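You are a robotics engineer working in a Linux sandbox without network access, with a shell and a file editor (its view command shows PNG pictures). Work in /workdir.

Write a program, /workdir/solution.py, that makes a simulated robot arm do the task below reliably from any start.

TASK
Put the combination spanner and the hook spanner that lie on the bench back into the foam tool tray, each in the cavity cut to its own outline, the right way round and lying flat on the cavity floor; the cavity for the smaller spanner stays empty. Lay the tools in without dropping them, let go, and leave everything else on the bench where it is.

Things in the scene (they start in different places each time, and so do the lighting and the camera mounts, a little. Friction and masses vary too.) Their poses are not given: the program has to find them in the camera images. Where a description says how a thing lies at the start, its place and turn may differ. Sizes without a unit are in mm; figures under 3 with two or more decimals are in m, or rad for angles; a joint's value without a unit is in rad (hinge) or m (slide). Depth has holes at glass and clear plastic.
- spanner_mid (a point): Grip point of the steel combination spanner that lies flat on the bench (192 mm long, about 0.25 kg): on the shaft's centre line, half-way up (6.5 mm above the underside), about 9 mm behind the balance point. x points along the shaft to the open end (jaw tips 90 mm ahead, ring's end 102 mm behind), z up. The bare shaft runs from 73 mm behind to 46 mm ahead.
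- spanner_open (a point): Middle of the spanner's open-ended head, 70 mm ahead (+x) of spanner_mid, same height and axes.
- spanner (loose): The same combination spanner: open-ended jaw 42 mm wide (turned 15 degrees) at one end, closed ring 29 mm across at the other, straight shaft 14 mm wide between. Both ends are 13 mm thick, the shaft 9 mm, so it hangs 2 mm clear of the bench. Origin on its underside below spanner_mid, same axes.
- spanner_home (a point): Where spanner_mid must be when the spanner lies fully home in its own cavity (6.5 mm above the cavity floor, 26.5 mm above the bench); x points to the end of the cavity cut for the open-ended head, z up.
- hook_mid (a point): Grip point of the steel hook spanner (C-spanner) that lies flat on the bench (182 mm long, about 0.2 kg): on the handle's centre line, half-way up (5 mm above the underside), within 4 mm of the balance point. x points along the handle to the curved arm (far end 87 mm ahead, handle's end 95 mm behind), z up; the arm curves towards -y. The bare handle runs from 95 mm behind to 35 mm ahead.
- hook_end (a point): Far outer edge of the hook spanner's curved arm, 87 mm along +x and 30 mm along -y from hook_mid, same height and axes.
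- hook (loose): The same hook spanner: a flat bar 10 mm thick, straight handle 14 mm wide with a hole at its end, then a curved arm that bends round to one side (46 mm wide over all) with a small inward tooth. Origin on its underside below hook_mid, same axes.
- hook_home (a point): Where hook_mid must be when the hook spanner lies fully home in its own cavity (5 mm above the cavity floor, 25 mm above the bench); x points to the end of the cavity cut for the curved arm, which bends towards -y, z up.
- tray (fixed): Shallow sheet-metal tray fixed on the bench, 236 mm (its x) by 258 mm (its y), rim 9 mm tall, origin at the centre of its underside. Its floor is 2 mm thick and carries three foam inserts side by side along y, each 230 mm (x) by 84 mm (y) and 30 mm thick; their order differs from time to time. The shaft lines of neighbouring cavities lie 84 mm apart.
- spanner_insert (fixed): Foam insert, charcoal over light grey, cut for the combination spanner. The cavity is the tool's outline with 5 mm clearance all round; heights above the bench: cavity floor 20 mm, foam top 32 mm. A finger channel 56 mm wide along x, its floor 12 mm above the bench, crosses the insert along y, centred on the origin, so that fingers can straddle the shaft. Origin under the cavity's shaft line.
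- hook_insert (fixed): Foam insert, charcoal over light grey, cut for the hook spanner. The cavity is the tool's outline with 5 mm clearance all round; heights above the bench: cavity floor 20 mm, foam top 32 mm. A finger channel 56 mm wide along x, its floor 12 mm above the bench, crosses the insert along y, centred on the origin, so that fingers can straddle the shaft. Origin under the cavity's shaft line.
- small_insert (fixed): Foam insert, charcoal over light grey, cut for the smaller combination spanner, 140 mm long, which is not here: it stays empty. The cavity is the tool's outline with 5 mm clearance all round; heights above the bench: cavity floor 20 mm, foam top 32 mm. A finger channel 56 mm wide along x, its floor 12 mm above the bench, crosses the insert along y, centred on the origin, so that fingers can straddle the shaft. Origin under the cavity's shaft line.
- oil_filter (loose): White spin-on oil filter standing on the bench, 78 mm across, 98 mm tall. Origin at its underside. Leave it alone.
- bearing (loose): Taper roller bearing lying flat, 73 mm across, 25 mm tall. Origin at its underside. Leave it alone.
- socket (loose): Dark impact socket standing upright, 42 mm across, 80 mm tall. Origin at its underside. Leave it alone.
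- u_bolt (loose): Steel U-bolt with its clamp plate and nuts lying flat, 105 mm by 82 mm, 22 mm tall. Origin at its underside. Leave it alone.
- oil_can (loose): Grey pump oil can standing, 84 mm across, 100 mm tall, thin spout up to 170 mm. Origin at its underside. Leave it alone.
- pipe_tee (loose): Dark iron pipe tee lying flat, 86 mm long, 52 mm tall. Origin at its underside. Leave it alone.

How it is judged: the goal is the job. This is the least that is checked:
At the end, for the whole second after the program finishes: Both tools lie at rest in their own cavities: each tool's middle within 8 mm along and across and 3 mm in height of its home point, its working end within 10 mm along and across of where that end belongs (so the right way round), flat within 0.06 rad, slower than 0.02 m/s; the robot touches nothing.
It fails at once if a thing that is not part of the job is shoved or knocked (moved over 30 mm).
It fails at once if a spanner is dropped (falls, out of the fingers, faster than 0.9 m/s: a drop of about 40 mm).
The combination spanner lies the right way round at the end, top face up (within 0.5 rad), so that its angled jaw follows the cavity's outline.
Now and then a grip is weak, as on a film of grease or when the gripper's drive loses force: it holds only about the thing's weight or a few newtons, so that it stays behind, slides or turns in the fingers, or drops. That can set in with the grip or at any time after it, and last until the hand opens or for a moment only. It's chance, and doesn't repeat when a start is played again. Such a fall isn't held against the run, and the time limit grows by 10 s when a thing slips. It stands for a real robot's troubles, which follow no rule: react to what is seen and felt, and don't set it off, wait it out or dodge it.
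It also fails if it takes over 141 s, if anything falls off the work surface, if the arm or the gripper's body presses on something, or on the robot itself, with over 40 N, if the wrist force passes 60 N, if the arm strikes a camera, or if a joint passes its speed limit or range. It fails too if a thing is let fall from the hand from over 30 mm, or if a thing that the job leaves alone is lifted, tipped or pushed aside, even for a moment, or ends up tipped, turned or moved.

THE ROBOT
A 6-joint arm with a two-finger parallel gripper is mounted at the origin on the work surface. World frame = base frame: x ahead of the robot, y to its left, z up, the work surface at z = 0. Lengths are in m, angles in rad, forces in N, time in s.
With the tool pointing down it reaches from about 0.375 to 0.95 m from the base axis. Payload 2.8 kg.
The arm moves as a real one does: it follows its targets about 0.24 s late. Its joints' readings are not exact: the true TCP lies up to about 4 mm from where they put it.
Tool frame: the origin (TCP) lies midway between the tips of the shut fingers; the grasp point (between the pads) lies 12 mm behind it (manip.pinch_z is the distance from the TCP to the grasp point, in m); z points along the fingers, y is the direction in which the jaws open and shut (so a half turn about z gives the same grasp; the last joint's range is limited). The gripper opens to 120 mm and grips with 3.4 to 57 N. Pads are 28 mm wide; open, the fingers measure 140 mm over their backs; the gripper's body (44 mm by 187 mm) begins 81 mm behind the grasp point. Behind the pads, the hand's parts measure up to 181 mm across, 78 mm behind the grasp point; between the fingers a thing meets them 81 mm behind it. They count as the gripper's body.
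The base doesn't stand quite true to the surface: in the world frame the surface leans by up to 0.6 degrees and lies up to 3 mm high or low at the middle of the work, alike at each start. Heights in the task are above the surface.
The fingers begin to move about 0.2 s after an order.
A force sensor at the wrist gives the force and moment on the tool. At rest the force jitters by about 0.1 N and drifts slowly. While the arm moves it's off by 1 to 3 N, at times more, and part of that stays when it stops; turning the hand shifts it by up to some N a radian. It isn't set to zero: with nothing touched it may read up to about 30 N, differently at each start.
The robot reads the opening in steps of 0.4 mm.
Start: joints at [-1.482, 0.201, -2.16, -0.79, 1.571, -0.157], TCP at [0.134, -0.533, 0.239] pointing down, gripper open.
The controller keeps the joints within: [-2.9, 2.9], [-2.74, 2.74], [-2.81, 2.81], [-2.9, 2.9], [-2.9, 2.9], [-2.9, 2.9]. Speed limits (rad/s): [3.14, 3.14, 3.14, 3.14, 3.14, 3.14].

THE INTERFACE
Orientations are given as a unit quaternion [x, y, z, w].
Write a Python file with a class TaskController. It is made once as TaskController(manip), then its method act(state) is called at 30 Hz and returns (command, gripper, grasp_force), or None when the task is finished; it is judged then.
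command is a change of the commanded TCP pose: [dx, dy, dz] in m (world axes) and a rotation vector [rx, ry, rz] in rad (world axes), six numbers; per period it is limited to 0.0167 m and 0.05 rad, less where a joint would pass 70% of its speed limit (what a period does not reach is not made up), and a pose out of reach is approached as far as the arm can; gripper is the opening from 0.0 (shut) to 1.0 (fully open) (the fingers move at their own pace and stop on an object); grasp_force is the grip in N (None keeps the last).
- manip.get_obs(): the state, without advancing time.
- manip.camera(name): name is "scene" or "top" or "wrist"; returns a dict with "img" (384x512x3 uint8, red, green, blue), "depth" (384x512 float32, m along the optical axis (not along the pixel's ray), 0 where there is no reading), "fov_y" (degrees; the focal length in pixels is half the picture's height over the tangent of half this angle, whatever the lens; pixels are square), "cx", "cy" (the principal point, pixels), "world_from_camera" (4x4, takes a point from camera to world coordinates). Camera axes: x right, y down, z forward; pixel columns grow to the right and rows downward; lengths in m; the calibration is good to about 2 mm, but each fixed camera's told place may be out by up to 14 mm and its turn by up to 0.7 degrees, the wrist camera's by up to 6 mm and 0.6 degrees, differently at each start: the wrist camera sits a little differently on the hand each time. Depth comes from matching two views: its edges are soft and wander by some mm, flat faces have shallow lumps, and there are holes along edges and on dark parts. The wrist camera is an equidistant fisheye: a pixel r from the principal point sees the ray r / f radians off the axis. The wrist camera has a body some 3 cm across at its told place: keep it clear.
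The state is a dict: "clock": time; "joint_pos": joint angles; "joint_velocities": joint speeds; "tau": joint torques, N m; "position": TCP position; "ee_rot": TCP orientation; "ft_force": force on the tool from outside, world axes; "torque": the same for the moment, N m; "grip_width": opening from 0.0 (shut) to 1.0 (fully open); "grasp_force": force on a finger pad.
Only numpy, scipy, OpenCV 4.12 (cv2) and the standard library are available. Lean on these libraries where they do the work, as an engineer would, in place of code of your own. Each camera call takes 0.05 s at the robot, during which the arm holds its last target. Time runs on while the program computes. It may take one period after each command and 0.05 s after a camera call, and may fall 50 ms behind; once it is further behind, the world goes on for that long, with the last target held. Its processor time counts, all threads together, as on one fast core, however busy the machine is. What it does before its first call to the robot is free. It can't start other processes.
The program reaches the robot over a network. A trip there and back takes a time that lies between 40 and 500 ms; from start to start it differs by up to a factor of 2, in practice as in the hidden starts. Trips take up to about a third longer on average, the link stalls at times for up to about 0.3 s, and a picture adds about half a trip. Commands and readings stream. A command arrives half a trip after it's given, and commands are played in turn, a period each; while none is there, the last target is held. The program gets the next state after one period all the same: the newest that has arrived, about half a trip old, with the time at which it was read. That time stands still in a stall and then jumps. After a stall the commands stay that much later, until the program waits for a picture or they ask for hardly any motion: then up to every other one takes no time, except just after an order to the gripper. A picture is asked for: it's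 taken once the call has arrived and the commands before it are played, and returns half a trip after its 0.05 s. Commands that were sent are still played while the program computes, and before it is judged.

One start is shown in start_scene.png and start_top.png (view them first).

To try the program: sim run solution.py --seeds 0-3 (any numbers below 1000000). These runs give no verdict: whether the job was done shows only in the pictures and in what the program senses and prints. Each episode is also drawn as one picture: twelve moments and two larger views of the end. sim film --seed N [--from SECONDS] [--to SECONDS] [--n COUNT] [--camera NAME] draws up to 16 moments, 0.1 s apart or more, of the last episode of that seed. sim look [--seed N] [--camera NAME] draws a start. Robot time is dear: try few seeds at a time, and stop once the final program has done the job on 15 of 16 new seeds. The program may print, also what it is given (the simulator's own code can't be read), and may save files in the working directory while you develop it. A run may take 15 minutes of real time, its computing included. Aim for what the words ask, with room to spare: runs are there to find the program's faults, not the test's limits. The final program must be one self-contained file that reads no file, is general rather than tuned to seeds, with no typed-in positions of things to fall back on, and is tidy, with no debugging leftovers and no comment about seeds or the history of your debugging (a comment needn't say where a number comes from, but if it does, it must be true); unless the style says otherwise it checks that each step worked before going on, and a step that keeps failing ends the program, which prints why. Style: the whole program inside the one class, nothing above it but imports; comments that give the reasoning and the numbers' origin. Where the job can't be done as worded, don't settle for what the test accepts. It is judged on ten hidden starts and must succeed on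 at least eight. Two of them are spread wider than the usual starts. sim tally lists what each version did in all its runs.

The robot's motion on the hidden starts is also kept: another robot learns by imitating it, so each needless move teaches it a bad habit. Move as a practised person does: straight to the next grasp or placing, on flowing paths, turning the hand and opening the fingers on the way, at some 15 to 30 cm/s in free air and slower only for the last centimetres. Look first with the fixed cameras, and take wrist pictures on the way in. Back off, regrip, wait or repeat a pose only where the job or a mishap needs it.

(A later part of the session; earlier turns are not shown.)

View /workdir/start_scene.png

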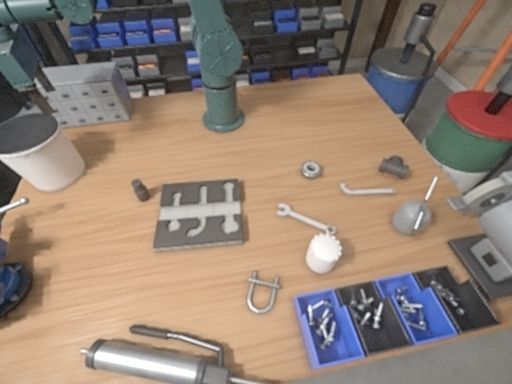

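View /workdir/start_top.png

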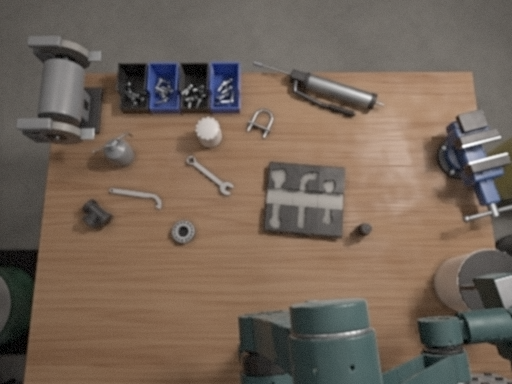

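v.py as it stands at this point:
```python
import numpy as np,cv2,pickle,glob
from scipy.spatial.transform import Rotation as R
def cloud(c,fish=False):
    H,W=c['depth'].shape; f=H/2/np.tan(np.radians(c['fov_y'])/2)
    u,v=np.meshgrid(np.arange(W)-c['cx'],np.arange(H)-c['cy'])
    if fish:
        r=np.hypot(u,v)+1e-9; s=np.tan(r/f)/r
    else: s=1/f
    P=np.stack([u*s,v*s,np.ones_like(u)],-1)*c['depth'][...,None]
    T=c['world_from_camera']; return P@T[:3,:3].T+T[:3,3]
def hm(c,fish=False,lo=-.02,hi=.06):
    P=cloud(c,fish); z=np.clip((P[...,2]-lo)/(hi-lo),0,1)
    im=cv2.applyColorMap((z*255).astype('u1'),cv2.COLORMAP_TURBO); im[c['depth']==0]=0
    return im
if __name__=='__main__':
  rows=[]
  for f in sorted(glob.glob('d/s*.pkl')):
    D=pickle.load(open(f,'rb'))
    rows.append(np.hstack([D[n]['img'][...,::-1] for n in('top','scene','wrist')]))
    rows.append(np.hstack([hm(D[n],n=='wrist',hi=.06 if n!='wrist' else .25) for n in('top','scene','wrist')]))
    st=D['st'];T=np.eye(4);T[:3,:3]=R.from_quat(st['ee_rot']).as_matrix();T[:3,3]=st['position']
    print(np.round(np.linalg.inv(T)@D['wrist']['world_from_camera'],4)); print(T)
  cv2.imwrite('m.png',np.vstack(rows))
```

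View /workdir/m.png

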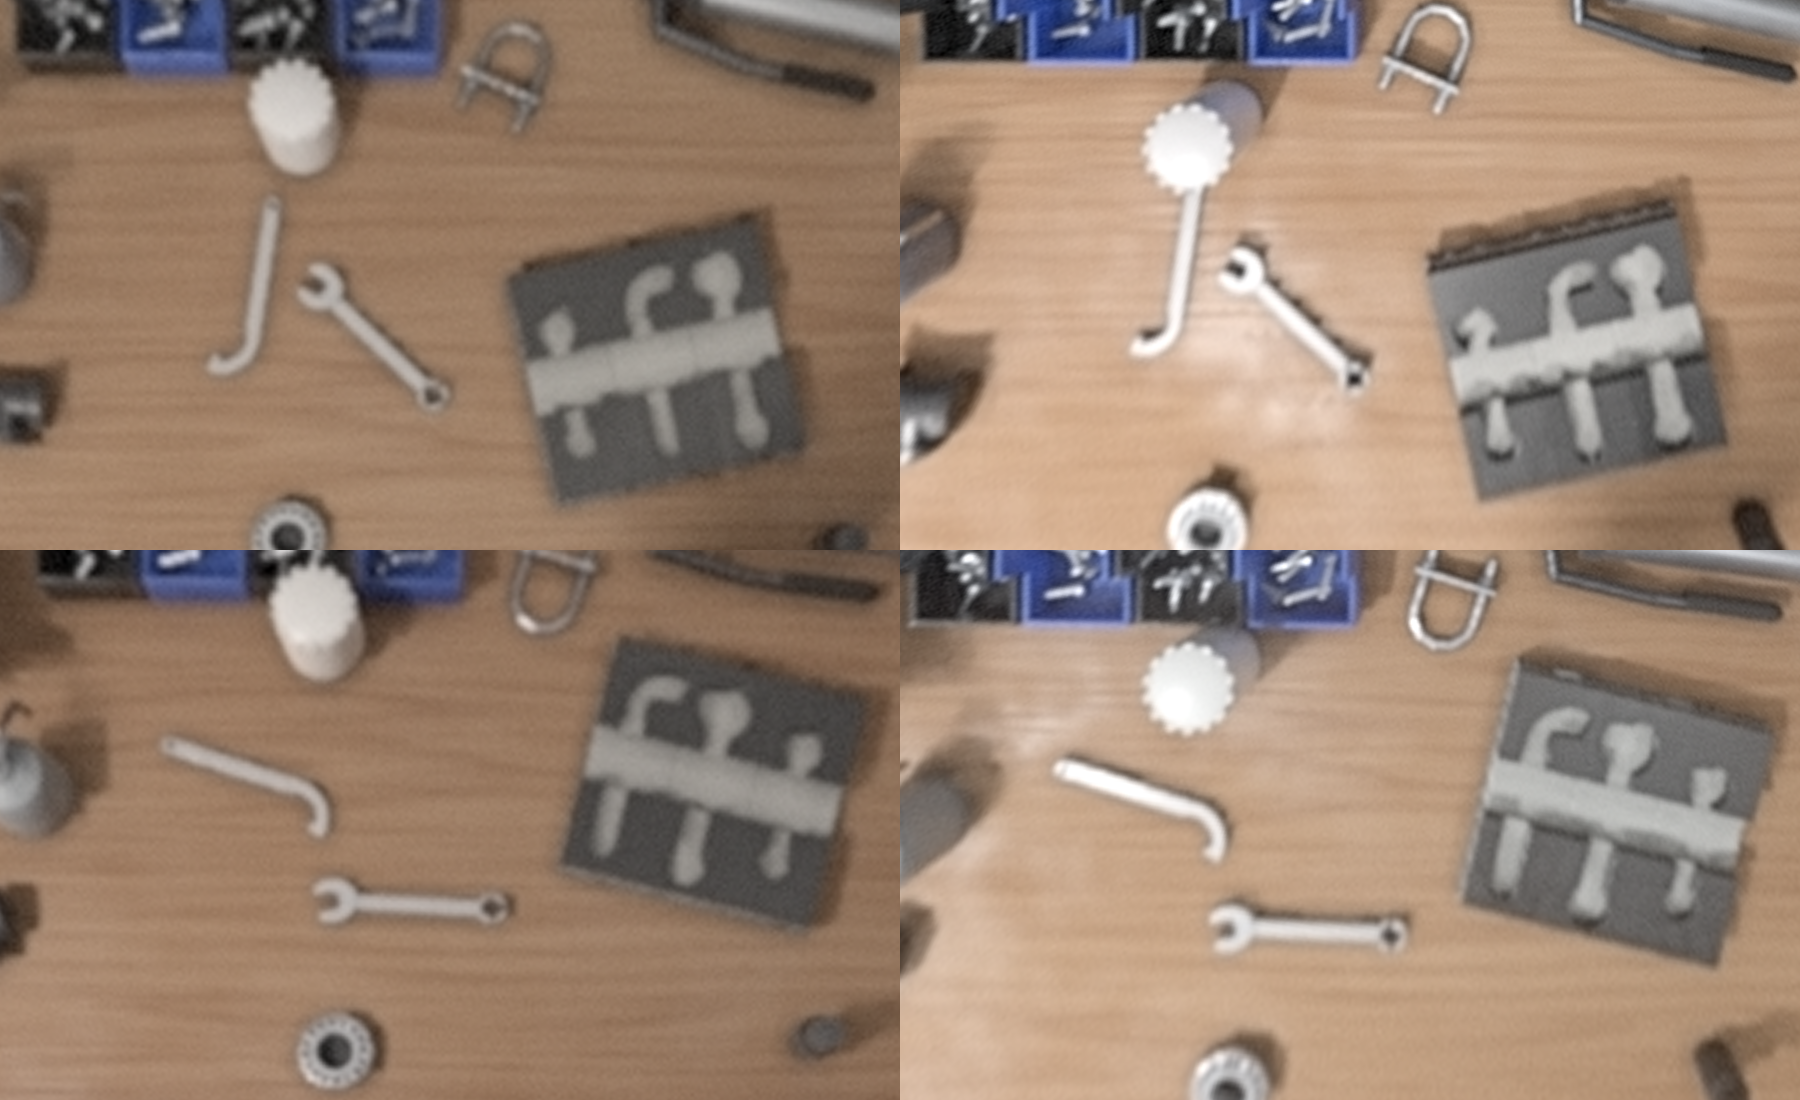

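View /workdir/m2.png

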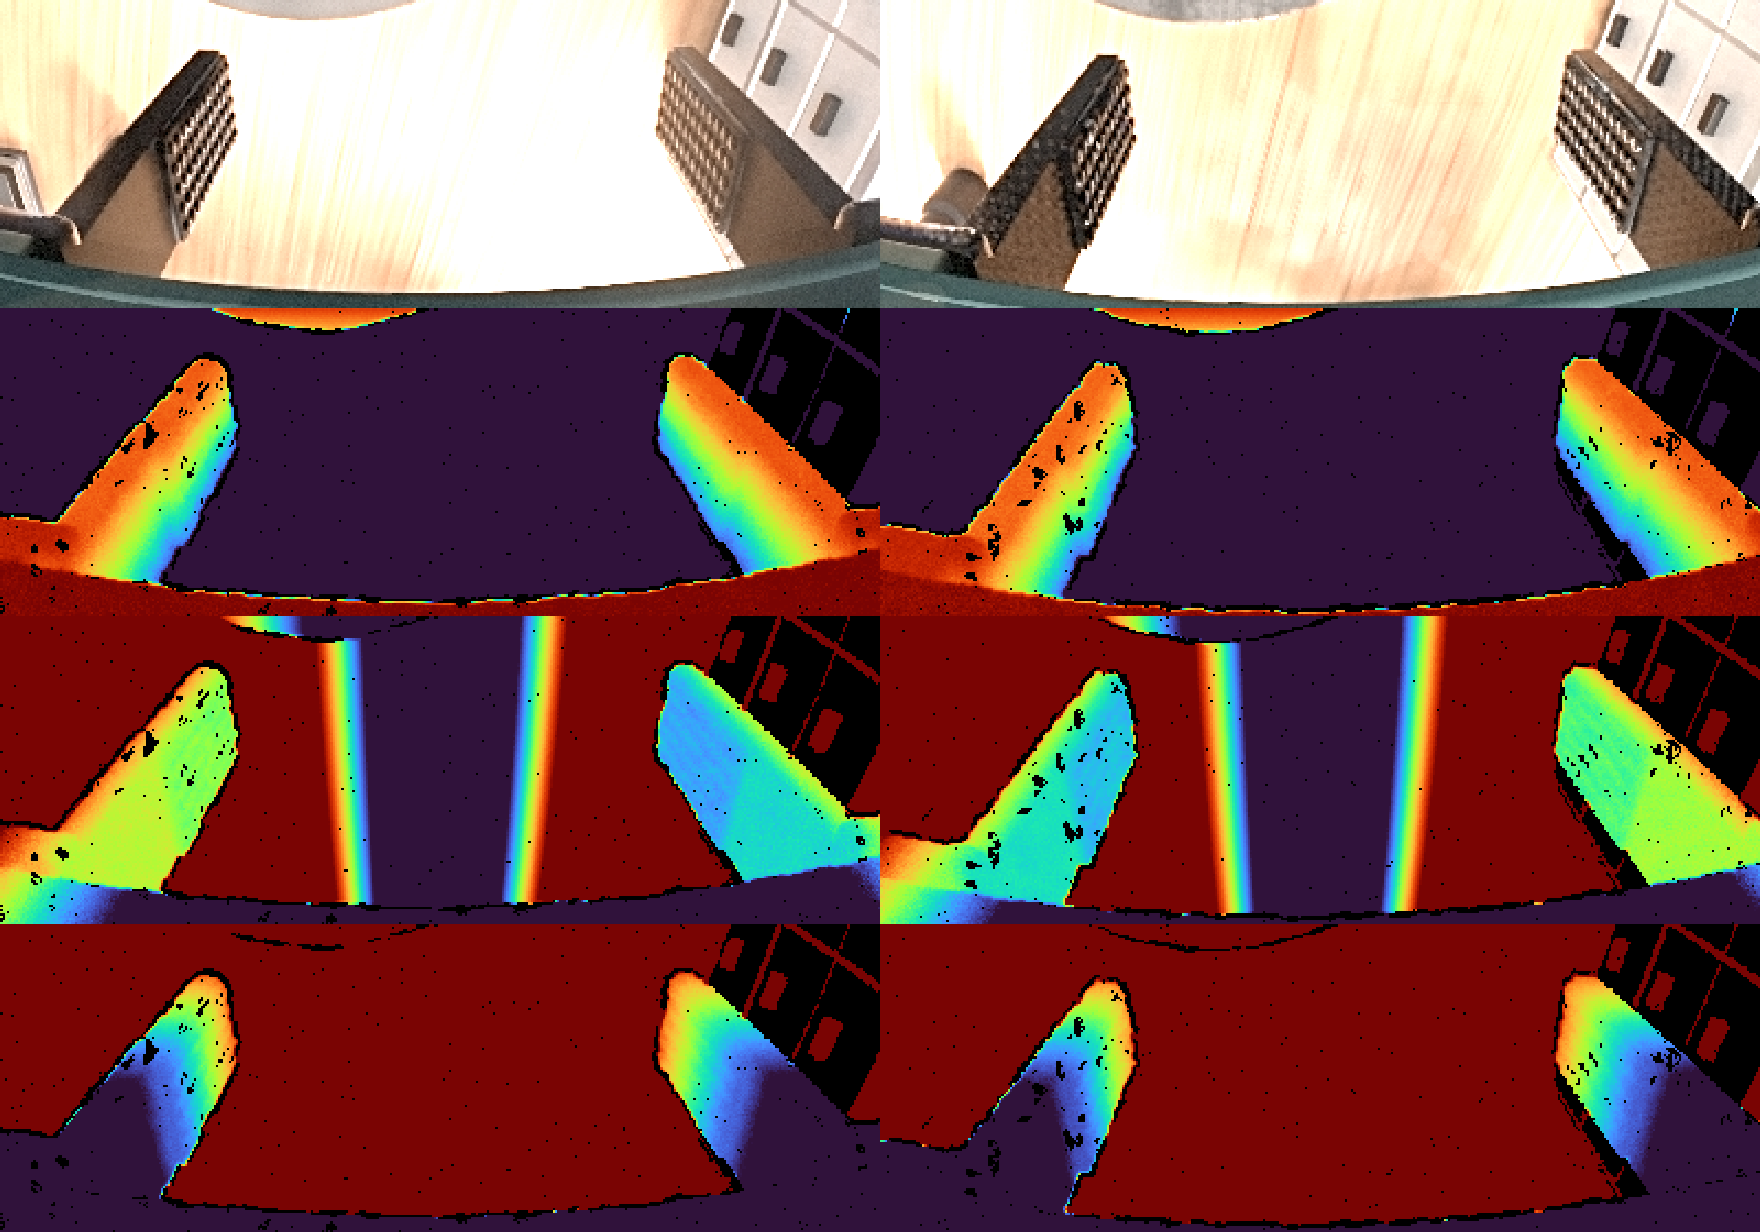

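```bash
cd /workdir; cat > ex.py <<'E'
import numpy as np, pickle
from scipy.spatial.transform import Rotation as R
def down(y): return R.from_euler('z',y)*R.from_euler('x',np.pi)
class TaskController:
    def __init__(s, m):
        s.m=m; s.g=None; s.log=[]; s.pics={}; s.op=1.0; s.F=40
    def act(s, st):
        s.st=st
        if s.g is None:
            s.p=st['position'].copy(); s.r=R.from_quat(st['ee_rot']); s.g=s.run()
        try: c=next(s.g)
        except StopIteration:
            pickle.dump((s.log,s.pics),open('/workdir/d/ex0.pkl','wb')); return None
        s.log.append((st,s.p.copy(),s.r.as_quat(),s.op))
        return c,s.op,s.F
    def mv(s,p,y,v=.2):
        p=np.array(p,float);p0=s.p.copy();r0=s.r;w=(down(y)*r0.inv()).as_rotvec()
        n=int(30*max(.4,1.5*np.linalg.norm(p-p0)/v,1.5*np.linalg.norm(w)/1.2))
        for i in range(1,n+1):
            u=i/n;u=u*u*(3-2*u);q=p0+(p-p0)*u;r=R.from_rotvec(w*u)*r0
            c=np.r_[q-s.p,(r*s.r.inv()).as_rotvec()];s.p=q;s.r=r;yield c
    def w(s,t):
        for i in range(int(t*30)): yield np.zeros(6)
    def pic(s,n,wait=.6):
        yield from s.w(wait)
        c=s.m.camera('wrist');c['st']=s.m.get_obs();c['i']=len(s.log);s.pics[n]=c
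    def run(s):
        yield from s.pic('start',0)
        yield from s.mv([.4,-.3,.25],-.6)
        s.op=.45
        yield from s.mv([.58,-.155,.16],-.23); yield from s.pic('tray16m',0); yield from s.pic('tray16')
        yield from s.mv([.56,-.15,.09],-.23); yield from s.pic('tray9')
        yield from s.mv([.625,.296,.16],-1.92)
        yield from s.mv([.64,.33,.08],-1.92); yield from s.pic('hook8b')
        yield from s.mv([.625,.296,.05],-1.92); yield from s.pic('hook5')
        yield from s.mv([.56,.22,.14],-.2)
        yield from s.mv([.495,.145,.10],1.54); yield from s.pic('sp10m',0);yield from s.pic('sp10')
        yield from s.mv([.495,.11,.07],1.54); yield from s.pic('sp7b')
        yield from s.mv([.495,.145,.025],1.54); yield from s.pic('sp2')
        f0=s.st['ft_force'][2]
        while s.st['ft_force'][2]-f0<8 and s.p[2]>-.02:
            s.p[2]-=.0001; yield np.array([0,0,-.0001,0,0,0])
        yield from s.pic('touch')
        yield from s.mv(s.p+[0,0,.004],1.54); yield from s.w(.6)
        s.op=0; yield from s.w(1.5); yield from s.pic('grip')
        z=s.p[2]
        yield from s.mv([.495,.145,.07],1.54); yield from s.pic('held')
        yield from s.mv([.618,-.162,.065],-.23); yield from s.pic('heldtray')
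        yield from s.mv([.59,-.155,.085],-.23); yield from s.pic('heldtray2')
        yield from s.mv([.495,.145,.07],1.54)
        yield from s.mv([.495,.145,z-.001],1.54,.05);yield from s.w(.6)
        s.op=.4;yield from s.w(1.5)
E
sim run ex.py --seeds 0; cat > v3.py <<'E'
from v import *
L,P=pickle.load(open('d/ex0.pkl','rb'))
I=[]
for n,c in P.items():
    im=c['img'][...,::-1].copy();cv2.putText(im,n,(5,20),0,.7,(0,255,255),2);I.append(im)
I+=[I[0]*0]*(16-len(I))
cv2.imwrite('m.png',np.vstack([np.hstack(I[k:k+4]) for k in (0,4,8,12)]))
E
python3 v3.py
```

View /workdir/m.png

```text
seed 0: ran (53.93 s)
  peaks (forces smoothed over 0.04 s; joint_speed as a share of its limit): {'wrist_N': 42.28, 'joint_speed': 0.4}
seed 0 drawn, picture: /workdir/pics/film_3_0.png
1 run
```

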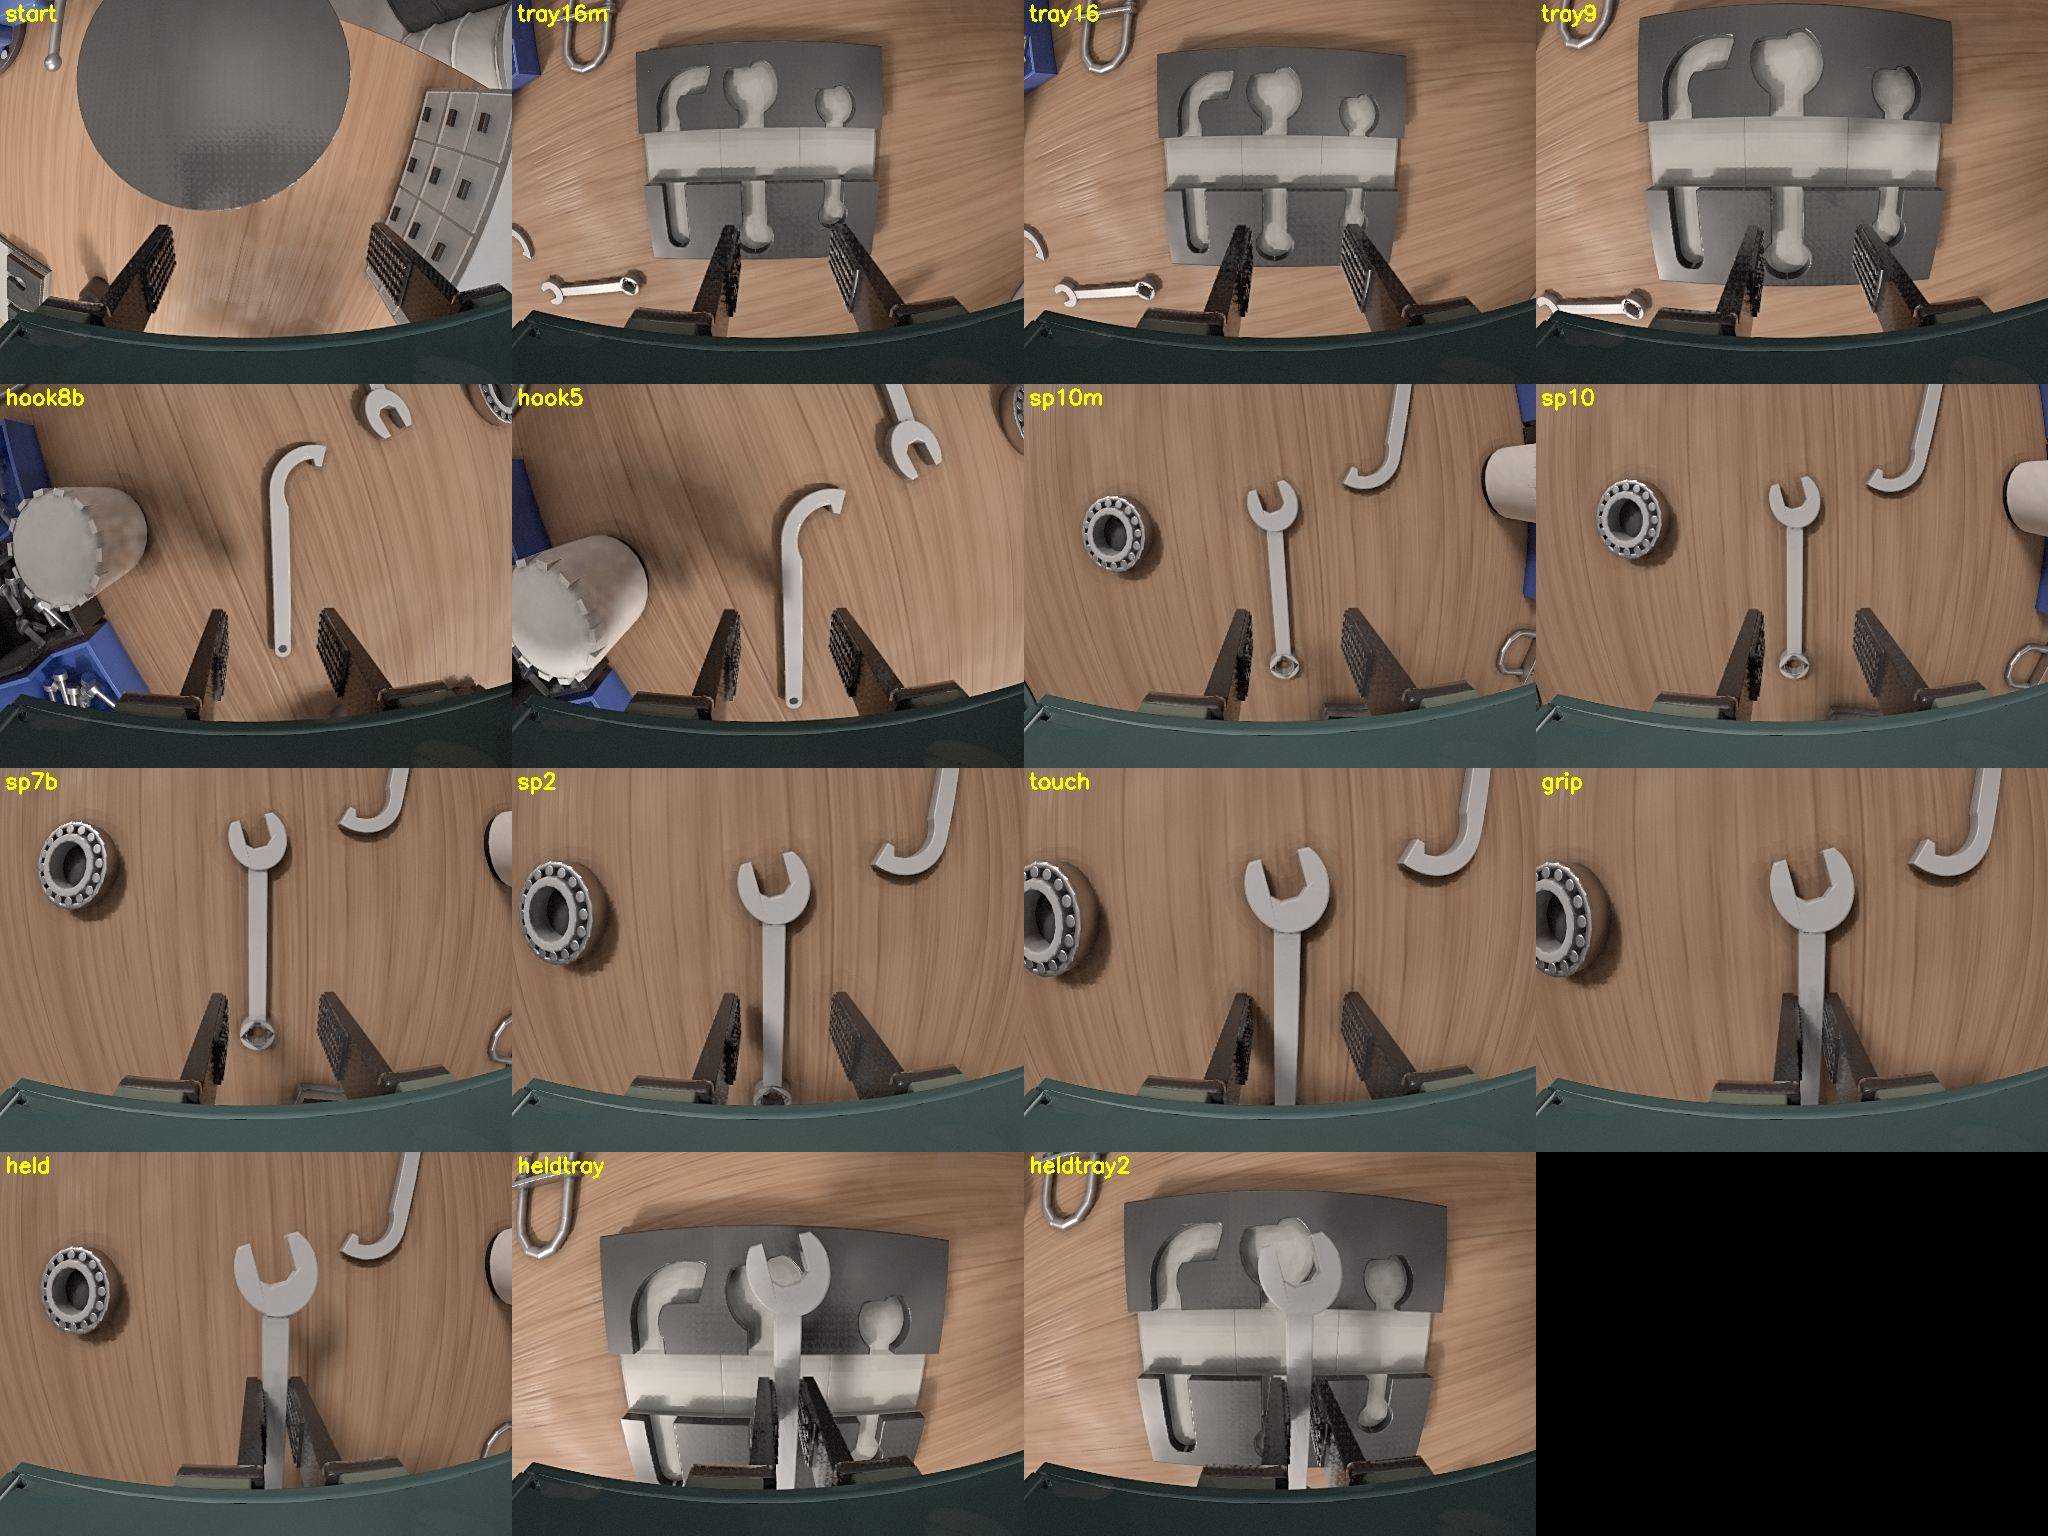

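```bash
cd /workdir; cat > v4.py <<'E'
from v import *
np.set_printoptions(precision=2,suppress=True,linewidth=200)
L,P=pickle.load(open('d/ex0.pkl','rb'))
for n,c in P.items():
    st,p,q,op=L[c['i']-1] if c['i'] else L[0]; s=c['st']
    T=np.eye(4);T[:3,:3]=R.from_quat(s['ee_rot']).as_matrix();T[:3,3]=s['position']
    X=np.linalg.inv(T)@c['world_from_camera']
    W=cloud(c,True); m=(c['depth']>0)&(abs(W[...,2])<.012)&(np.linalg.norm(W[...,:2]-p[:2],axis=-1)<.2);Q=W[m]
    pl=np.zeros(3)
    if len(Q)>100:
      for it in range(4):
        A=np.c_[Q[:,:2]-p[:2],np.ones(len(Q))];pl=np.linalg.lstsq(A,Q[:,2],rcond=None)[0];r=Q[:,2]-A@pl;Q=Q[abs(r)<2.5*r.std()]
    print(f'{n:10s}',round(st['clock'],2),round(s['clock'],2),'err',(s['position']-p)*1e3,(R.from_quat(s['ee_rot'])*R.from_quat(q).inv()).as_rotvec()*1e3,'cam',X[:3,3]*1e3,'plane',pl*1e3,'w',round(s['grip_width']*120,1),round(s['grasp_force'],1),s['ft_force'],'z',round(s['position'][2]*1e3,1))
a=P['touch']['i']
for i in list(range(a-60,a+5,2))+list(range(a+5,P['held']['i'],3)):
    st,p,q,op=L[i];print(i,round(st['clock'],2),round(p[2]*1e3,2),round(st['position'][2]*1e3,2),st['ft_force'],st['torque'],op,round(st['grip_width']*120,1),round(st['grasp_force'],1))
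a=P['held']['i']
for i in range(a,P['heldtray']['i'],3):
    st,p,q,op=L[i];print(i,round(st['clock'],2),p*1e3,st['position']*1e3,st['ft_force'],st['torque'],round(st['grip_width']*120,1),round(st['grasp_force'],1))
I=[hm(c,True,-.005,.04) for c in P.values()]
I+=[I[0]*0]*(16-len(I))
cv2.imwrite('m.png',np.vstack([np.hstack(I[k:k+4]) for k in (0,4,8,12)]))
E
python3 v4.py
```

View /workdir/m.png

```text
start      0.0 0.42 err [-0.1  -0.2   0.12] [-0.32 -0.05 -0.33] cam [  77.46  -10.38 -162.8 ] plane [ 3.82 -3.37 11.47] w 120.0 0.0 [  4.24   8.21 -14.1 ] z 234.6
tray16m    4.84 5.47 err [-1.38 -5.84  4.81] [ -3.84 -10.41  -5.11] cam [  71.86   -1.49 -166.5 ] plane [3.79 1.43 9.4 ] w 54.0 0.0 [  0.05   6.86 -14.23] z 164.8
tray16     6.03 6.65 err [ 0.45 -4.34  4.03] [ -4.02 -10.66   0.34] cam [  77.49  -10.33 -162.9 ] plane [3.53 1.47 9.28] w 54.0 0.0 [  0.29   6.9  -14.51] z 164.0
tray9      7.74 8.36 err [ 0.71 -4.41  4.31] [ -4.33 -11.2    0.14] cam [  77.83  -10.72 -163.46] plane [3.52 1.35 8.57] w 54.0 0.0 [  0.29   6.68 -13.98] z 94.3
hook8b     12.97 13.57 err [ 0.45 -4.46  4.21] [-9.98  5.4  -0.04] cam [  77.64  -10.4  -163.25] plane [14.69 -4.54  6.54] w 54.0 0.0 [  6.32   7.25 -14.33] z 84.2
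hook5      14.53 15.16 err [ 0.52 -4.2   4.19] [-9.57  5.27  0.07] cam [  77.16  -10.4  -163.18] plane [14.7  -4.82  6.4 ] w 54.0 0.0 [  6.48   7.49 -14.38] z 54.2
sp10m      19.43 20.1 err [ 1.7  -3.99  6.6 ] [ 10.96  -4.88 -11.26] cam [  80.53   -3.84 -164.71] plane [-4.33 -6.79  7.38] w 54.0 0.0 [  2.07   0.26 -14.44] z 106.6
sp10       20.66 21.27 err [ 0.42 -4.4   4.03] [11.19 -2.09  0.05] cam [  77.49  -10.37 -162.89] plane [-4.25 -7.31  7.29] w 54.0 0.0 [  2.03   0.6  -14.3 ] z 104.0
sp7b       22.23 22.86 err [ 0.48 -4.21  4.15] [11.57 -2.33  0.22] cam [  77.69  -10.33 -163.12] plane [-4.29 -7.75  7.1 ] w 54.0 0.0 [  2.04   0.92 -14.34] z 74.1
sp2        23.82 24.47 err [ 0.39 -4.33  4.12] [11.77 -2.09  0.03] cam [  77.13  -10.42 -163.11] plane [-4.27 -7.39  6.49] w 54.0 0.0 [  1.9    0.3  -14.27] z 29.1
touch      34.52 35.13 err [ 0.64 -4.39  6.85] [10.88 -8.29  0.04] cam [  77.49  -10.37 -162.89] plane [-4.17 -7.44  6.25] w 54.0 18.7 [-17.29  -1.66  23.39] z 3.4
grip       38.19 38.8 err [ 1.46 -4.21  2.99] [11.85 -7.63 -0.18] cam [  77.49  -10.37 -162.89] plane [-4.23 -7.44  6.26] w 13.9 43.1 [-0.    0.77 -6.41] z 3.5
held       39.88 40.48 err [ 0.47 -4.45  3.87] [10.95 -2.09 -0.33] cam [  77.49  -10.23 -162.45] plane [-4.25 -7.45  6.96] w 13.9 40.0 [  1.8    0.59 -16.62] z 73.9
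heldtray   43.51 44.17 err [ 0.36 -4.31  4.  ] [ -4.14 -10.48   0.12] cam [  77.28  -10.64 -162.87] plane [3.46 1.55 8.45] w 13.9 39.9 [  0.33   7.06 -16.58] z 69.0
heldtray2  45.11 45.73 err [ 0.42 -4.41  3.93] [ -4.23 -10.31  -0.04] cam [  77.63  -10.35 -162.67] plane [3.6  1.46 8.57] w 13.9 40.0 [  0.24   6.98 -16.61] z 88.9
805 32.55 0.6 7.22 [  1.78   0.59 -14.11] [-0.03 -0.21 -0.02] 0.45 54.0 0.0
807 32.63 0.4 6.96 [  1.96   0.32 -14.06] [-0.03 -0.21 -0.01] 0.45 54.0 0.0
809 32.67 0.2 6.83 [  1.8    0.39 -14.02] [-0.03 -0.2  -0.  ] 0.45 54.0 0.0
811 32.77 0.0 6.56 [  1.93   0.56 -13.89] [-0.03 -0.2  -0.  ] 0.45 54.0 0.0
813 32.83 -0.2 6.36 [  1.65   0.46 -13.91] [-0.03 -0.19 -0.01] 0.45 54.0 0.0
815 32.89 -0.4 6.19 [  1.69   0.41 -13.93] [-0.03 -0.19 -0.01] 0.45 54.0 0.0
817 32.94 -0.6 6.04 [  1.45   0.49 -14.01] [-0.04 -0.18 -0.01] 0.45 54.0 0.0
819 33.02 -0.8 5.81 [  1.45   0.52 -13.92] [-0.02 -0.18 -0.02] 0.45 54.0 0.0
821 33.09 -1.0 5.59 [  1.65   0.76 -13.82] [-0.02 -0.18 -0.02] 0.45 54.0 0.0
823 33.16 -1.2 5.39 [  1.88   0.8  -13.9 ] [-0.02 -0.18 -0.02] 0.45 54.0 0.0
825 33.22 -1.4 5.21 [  1.93   0.77 -13.76] [-0.03 -0.19 -0.01] 0.45 54.0 0.0
827 33.3 -1.6 4.96 [  1.81   0.75 -13.9 ] [-0.03 -0.19 -0.01] 0.45 54.0 0.0
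829 33.37 -1.8 4.76 [  1.8    0.45 -13.78] [-0.03 -0.2  -0.02] 0.45 54.0 0.0
831 33.43 -2.0 4.56 [  1.8    0.6  -13.65] [-0.02 -0.18 -0.01] 0.45 54.0 0.0
833 33.5 -2.2 4.36 [  1.74   0.87 -13.83] [-0.02 -0.2  -0.01] 0.45 54.0 0.0
835 33.57 -2.4 4.16 [  1.79   0.66 -13.98] [-0.03 -0.19 -0.01] 0.45 54.0 0.0
837 33.63 -2.6 3.96 [  1.91   0.75 -14.1 ] [-0.02 -0.19 -0.02] 0.45 54.0 0.0
839 33.7 -2.8 3.76 [  1.85   0.76 -13.96] [-0.02 -0.19 -0.02] 0.45 54.0 0.0
841 33.77 -3.0 3.64 [  1.04   0.67 -12.75] [-0.05 -0.07 -0.02] 0.45 54.0 0.7
843 33.83 -3.2 3.6 [  0.05   0.57 -10.76] [-0.09  0.1  -0.04] 0.45 54.0 1.6
845 33.89 -3.4 3.56 [-1.56  0.35 -8.42] [-0.13  0.35 -0.04] 0.45 54.0 2.7
847 33.97 -3.5 3.51 [-3.44  0.25 -5.95] [-0.18  0.63 -0.07] 0.45 54.0 4.0
849 34.02 -3.5 3.49 [-4.38  0.23 -4.28] [-0.21  0.82 -0.06] 0.45 54.0 4.8
851 34.1 -3.5 3.46 [-5.88  0.03 -1.5 ] [-0.27  1.2  -0.08] 0.45 54.0 6.3
853 34.16 -3.5 3.45 [-7.08 -0.14  0.77] [-0.31  1.49 -0.08] 0.45 54.0 7.3
855 34.23 -3.5 3.42 [-8.43 -0.26  3.42] [-0.37  1.87 -0.09] 0.45 54.0 8.7
857 34.3 -3.5 3.41 [-9.77 -0.43  5.94] [-0.4   2.24 -0.09] 0.45 54.0 10.0
859 34.34 -3.5 3.4 [-10.37  -0.46   7.62] [-0.44  2.45 -0.09] 0.45 54.0 10.8
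861 34.43 -3.5 3.39 [-12.24  -0.74  11.2 ] [-0.51  2.98 -0.1 ] 0.45 54.0 12.6
863 34.49 -3.5 3.38 [-13.21  -0.89  13.57] [-0.56  3.32 -0.09] 0.45 54.0 13.8
865 34.56 -3.42 3.37 [-14.26  -1.02  15.69] [-0.59  3.59 -0.1 ] 0.45 54.0 15.0
867 35.19 -2.87 3.36 [-17.34  -1.72  23.42] [-0.73  4.76 -0.06] 0.45 54.0 18.7
869 35.27 -2.0 3.35 [-17.47  -1.69  23.47] [-0.73  4.77 -0.05] 0.45 54.0 18.7
870 35.31 -1.5 3.35 [-17.55  -1.68  23.57] [-0.73  4.77 -0.06] 0.45 54.0 18.7
873 35.41 -0.12 3.35 [-17.45  -1.68  23.6 ] [-0.74  4.77 -0.05] 0.45 54.0 18.7
876 35.5 0.5 3.35 [-17.39  -1.75  23.56] [-0.73  4.77 -0.05] 0.45 54.0 18.7
879 35.59 0.5 3.35 [-17.45  -1.77  23.49] [-0.74  4.77 -0.04] 0.45 54.0 18.7
882 35.7 0.5 3.35 [-17.48  -1.8   23.52] [-0.73  4.77 -0.04] 0.45 54.0 18.7
885 35.8 0.5 3.36 [-17.41  -1.76  23.48] [-0.74  4.77 -0.05] 0.45 54.0 18.7
888 35.9 0.5 3.35 [-17.47  -1.78  23.59] [-0.73  4.76 -0.05] 0.45 54.0 18.7
891 35.98 0.5 3.36 [-16.53  -1.77  21.31] [-0.7   4.52 -0.05] 0.45 54.0 17.6
894 36.08 0.5 3.4 [-13.1   -1.17  11.08] [-0.55  3.55 -0.05] 0.45 54.0 12.4
897 36.2 0.5 3.41 [-11.05  -0.91   7.7 ] [-0.49  2.89 -0.05] 0 54.0 10.7
900 36.3 0.5 3.41 [-10.32  -0.65   6.35] [-0.46  2.67 -0.05] 0 54.0 10.1
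903 36.41 0.5 3.42 [-10.08  -0.56   5.68] [-0.44  2.59 -0.06] 0 54.0 9.8
906 36.49 0.5 3.42 [-10.04  -0.66   5.56] [-0.45  2.56 -0.06] 0 54.0 9.7
909 36.61 0.5 3.42 [-9.89 -0.61  5.43] [-0.44  2.53 -0.06] 0 54.0 9.7
912 36.71 0.5 3.45 [-4.97 -0.36 -1.3 ] [-0.29  1.21 -0.06] 0 53.6 6.5
915 36.81 0.5 3.47 [-3.1   0.43 -3.1 ] [-0.15  0.98 -0.03] 0 34.3 5.5
918 36.9 0.5 3.48 [-4.19  0.35 -0.3 ] [-0.21  1.47 -0.13] 0 13.9 43.3
921 37.01 0.5 3.49 [ 0.07  0.83 -6.35] [-0.06  0.32 -0.01] 0 13.9 43.1
924 37.11 0.5 3.49 [-0.06  0.7  -6.55] [-0.06  0.32 -0.  ] 0 13.9 43.1
927 37.2 0.5 3.49 [-0.01  0.68 -6.5 ] [-0.06  0.31 -0.  ] 0 13.9 43.1
930 37.3 0.5 3.49 [ 0.01  0.73 -6.48] [-0.06  0.33  0.  ] 0 13.9 43.1
933 37.38 0.5 3.49 [-0.02  0.73 -6.45] [-0.07  0.33 -0.01] 0 13.9 43.1
936 37.49 0.5 3.49 [-0.08  0.68 -6.49] [-0.06  0.32 -0.01] 0 13.9 43.1
939 37.61 0.5 3.49 [-0.1   0.71 -6.45] [-0.06  0.32 -0.01] 0 13.9 43.1
942 37.71 0.5 3.49 [-0.04  0.79 -6.44] [-0.07  0.31  0.  ] 0 13.9 43.1
945 37.81 0.5 3.49 [-0.11  0.73 -6.42] [-0.07  0.32 -0.01] 0 13.9 43.1
948 37.9 0.5 3.49 [-0.1   0.75 -6.36] [-0.06  0.32 -0.01] 0 13.9 43.1
951 38.01 0.5 3.49 [ 0.01  0.78 -6.47] [-0.07  0.32 -0.01] 0 13.9 43.1
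954 38.1 0.5 3.49 [-0.02  0.73 -6.26] [-0.06  0.32  0.  ] 0 13.9 43.1
957 38.19 0.5 3.49 [ 0.01  0.68 -6.45] [-0.07  0.32 -0.  ] 0 13.9 43.1
960 38.88 7.73 3.49 [-0.03  0.78 -6.45] [-0.06  0.32 -0.01] 0 13.9 43.1
963 38.98 24.96 3.49 [-0.02  0.76 -6.49] [-0.07  0.31  0.01] 0 13.9 43.1
966 39.08 45.54 3.49 [ 0.06  0.74 -6.47] [-0.06  0.32 -0.  ] 0 13.9 43.1
969 39.17 62.77 3.49 [-0.01  0.79 -6.45] [-0.07  0.31 -0.01] 0 13.9 43.1
972 39.27 70.0 3.49 [-0.02  0.79 -6.47] [-0.07  0.33 -0.01] 0 13.9 43.1
975 39.38 70.0 3.66 [  2.48   0.73 -16.33] [-0.03 -0.3  -0.03] 0 13.9 40.0
978 39.46 70.0 9.16 [  0.38   1.78 -17.6 ] [-0.02 -0.2  -0.  ] 0 13.9 39.9
981 39.58 70.0 26.98 [  1.14   1.16 -17.64] [-0.04 -0.18 -0.01] 0 13.9 39.9
984 39.67 70.0 42.97 [  1.51   0.89 -16.22] [-0.08 -0.19 -0.02] 0 13.9 39.9
987 39.77 70.0 59.92 [  1.05  -0.2  -15.77] [-0.07 -0.19 -0.01] 0 13.9 39.9
990 39.88 70.0 68.31 [  2.54   0.41 -16.19] [-0.06 -0.21 -0.01] 0 13.9 40.0
991 39.91 [495.07 144.83  70.  ] [498.89 140.9   69.58] [  2.38   0.49 -15.58] [-0.07 -0.19 -0.01] 13.9 40.0
994 40.58 [496.04 142.41  69.96] [495.46 140.55  73.94] [  1.9    0.78 -16.65] [-0.07 -0.19 -0.01] 13.9 39.9
997 40.66 [498.09 137.28  69.87] [495.45 140.54  73.98] [  1.95   0.67 -16.66] [-0.07 -0.2  -0.02] 13.9 39.9
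1000 40.78 [501.13 129.7   69.75] [495.44 140.55  74.01] [  1.81   0.78 -16.72] [-0.07 -0.19 -0.01] 13.9 40.0
1003 40.87 [505.05 119.91  69.59] [495.43 140.55  74.02] [  1.73   0.97 -16.74] [-0.06 -0.21 -0.01] 13.9 40.0
1006 40.97 [509.76 108.15  69.4 ] [495.43 140.55  74.03] [  1.76   0.83 -16.69] [-0.05 -0.2  -0.02] 13.9 39.9
1009 41.07 [515.16  94.68  69.18] [495.4  140.54  74.  ] [  1.66   0.71 -16.62] [-0.05 -0.2  -0.02] 13.9 40.0
1012 41.15 [521.15  79.73  68.94] [495.37 140.44  73.96] [  1.24   1.7  -16.51] [ 0.04 -0.17 -0.01] 13.9 40.0
1015 41.27 [527.63  63.56  68.67] [496.56 135.65  73.84] [  2.02   0.57 -16.62] [-0.03 -0.18 -0.02] 13.9 39.9
1018 41.38 [534.5   46.4   68.39] [498.51 126.93  73.55] [  2.05   0.83 -16.69] [-0.04 -0.17 -0.01] 13.9 40.0
1021 41.48 [541.67  28.51  68.1 ] [502.01 118.33  73.96] [  1.29   1.51 -18.49] [-0.06 -0.16 -0.01] 13.9 39.9
1024 41.58 [549.04  10.13  67.8 ] [507.61 106.55  75.01] [  1.34   0.35 -16.55] [-0.06 -0.15 -0.01] 13.9 39.9
1027 41.68 [556.5  -8.5  67.5] [513.36  93.94  75.69] [  0.74   0.23 -17.43] [-0.05 -0.14 -0.  ] 13.9 39.9
1030 41.75 [563.96 -27.13  67.2 ] [516.97  84.6   75.41] [  1.03   2.41 -16.38] [-0.06 -0.09 -0.02] 13.9 39.9
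1033 41.85 [571.33 -45.51  66.9 ] [523.12  69.55  75.14] [ -2.08   1.46 -17.03] [-0.06 -0.1  -0.02] 13.9 39.9
1036 41.98 [578.5  -63.4   66.61] [531.44  49.19  74.76] [  0.1    1.38 -17.58] [-0.05 -0.07 -0.02] 13.9 39.9
1039 42.08 [585.37 -80.56  66.33] [539.06  30.5   74.4 ] [  0.52   2.93 -16.28] [-0.05 -0.06 -0.01] 13.9 39.9
1042 42.17 [591.85 -96.73  66.06] [545.71  14.15  74.09] [  0.96   1.85 -16.47] [-0.06 -0.03 -0.01] 13.9 39.9
1045 42.27 [ 597.84 -111.68   65.82] [553.09  -4.01  73.72] [  0.53   2.18 -16.48] [-0.01 -0.01 -0.01] 13.9 39.9
1048 42.38 [ 603.24 -125.15   65.6 ] [561.06 -24.04  73.32] [ -0.99   3.88 -17.03] [-0.03  0.02 -0.  ] 13.9 39.9
1051 42.45 [ 607.95 -136.91   65.41] [565.93 -36.22  73.07] [ -1.51   3.3  -17.54] [-0.02  0.03  0.  ] 13.9 39.9
1054 42.58 [ 611.87 -146.7    65.25] [574.86 -58.63  72.61] [ -1.93   4.   -17.08] [-0.    0.04  0.  ] 13.9 39.9
1057 42.68 [ 614.91 -154.28   65.13] [582.27 -77.27  72.22] [  1.34   5.61 -15.98] [0.02 0.05 0.01] 13.9 39.9
1060 42.78 [ 616.96 -159.41   65.04] [588.71 -93.56  71.86] [  0.14   5.14 -16.75] [0.05 0.06 0.  ] 13.9 39.9
1063 42.88 [ 617.93 -161.83   65.  ] [ 594.2  -107.48   71.56] [  0.21   6.98 -17.06] [0.05 0.08 0.01] 13.9 39.9
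1066 42.98 [ 618. -162.   65.] [ 600.09 -122.45   71.23] [  0.69   7.31 -16.52] [0.06 0.08 0.01] 13.9 39.9
1069 43.08 [ 618. -162.   65.] [ 604.84 -134.56   70.96] [ -0.25   7.01 -16.13] [0.07 0.09 0.03] 13.9 40.0
1072 43.18 [ 618. -162.   65.] [ 608.83 -144.8    70.73] [  0.46   7.37 -16.29] [0.09 0.09 0.02] 13.9 40.0
1075 43.28 [ 618. -162.   65.] [ 611.97 -152.9    70.54] [ -0.05   5.37 -15.64] [0.09 0.09 0.03] 13.9 39.9
1078 43.38 [ 618. -162.   65.] [ 614.27 -158.49   70.37] [  0.42   7.11 -16.89] [0.1  0.1  0.03] 13.9 40.0
1081 43.45 [ 618. -162.   65.] [ 615.92 -161.77   70.1 ] [  0.4    6.74 -16.74] [0.08 0.09 0.03] 13.9 40.0
```

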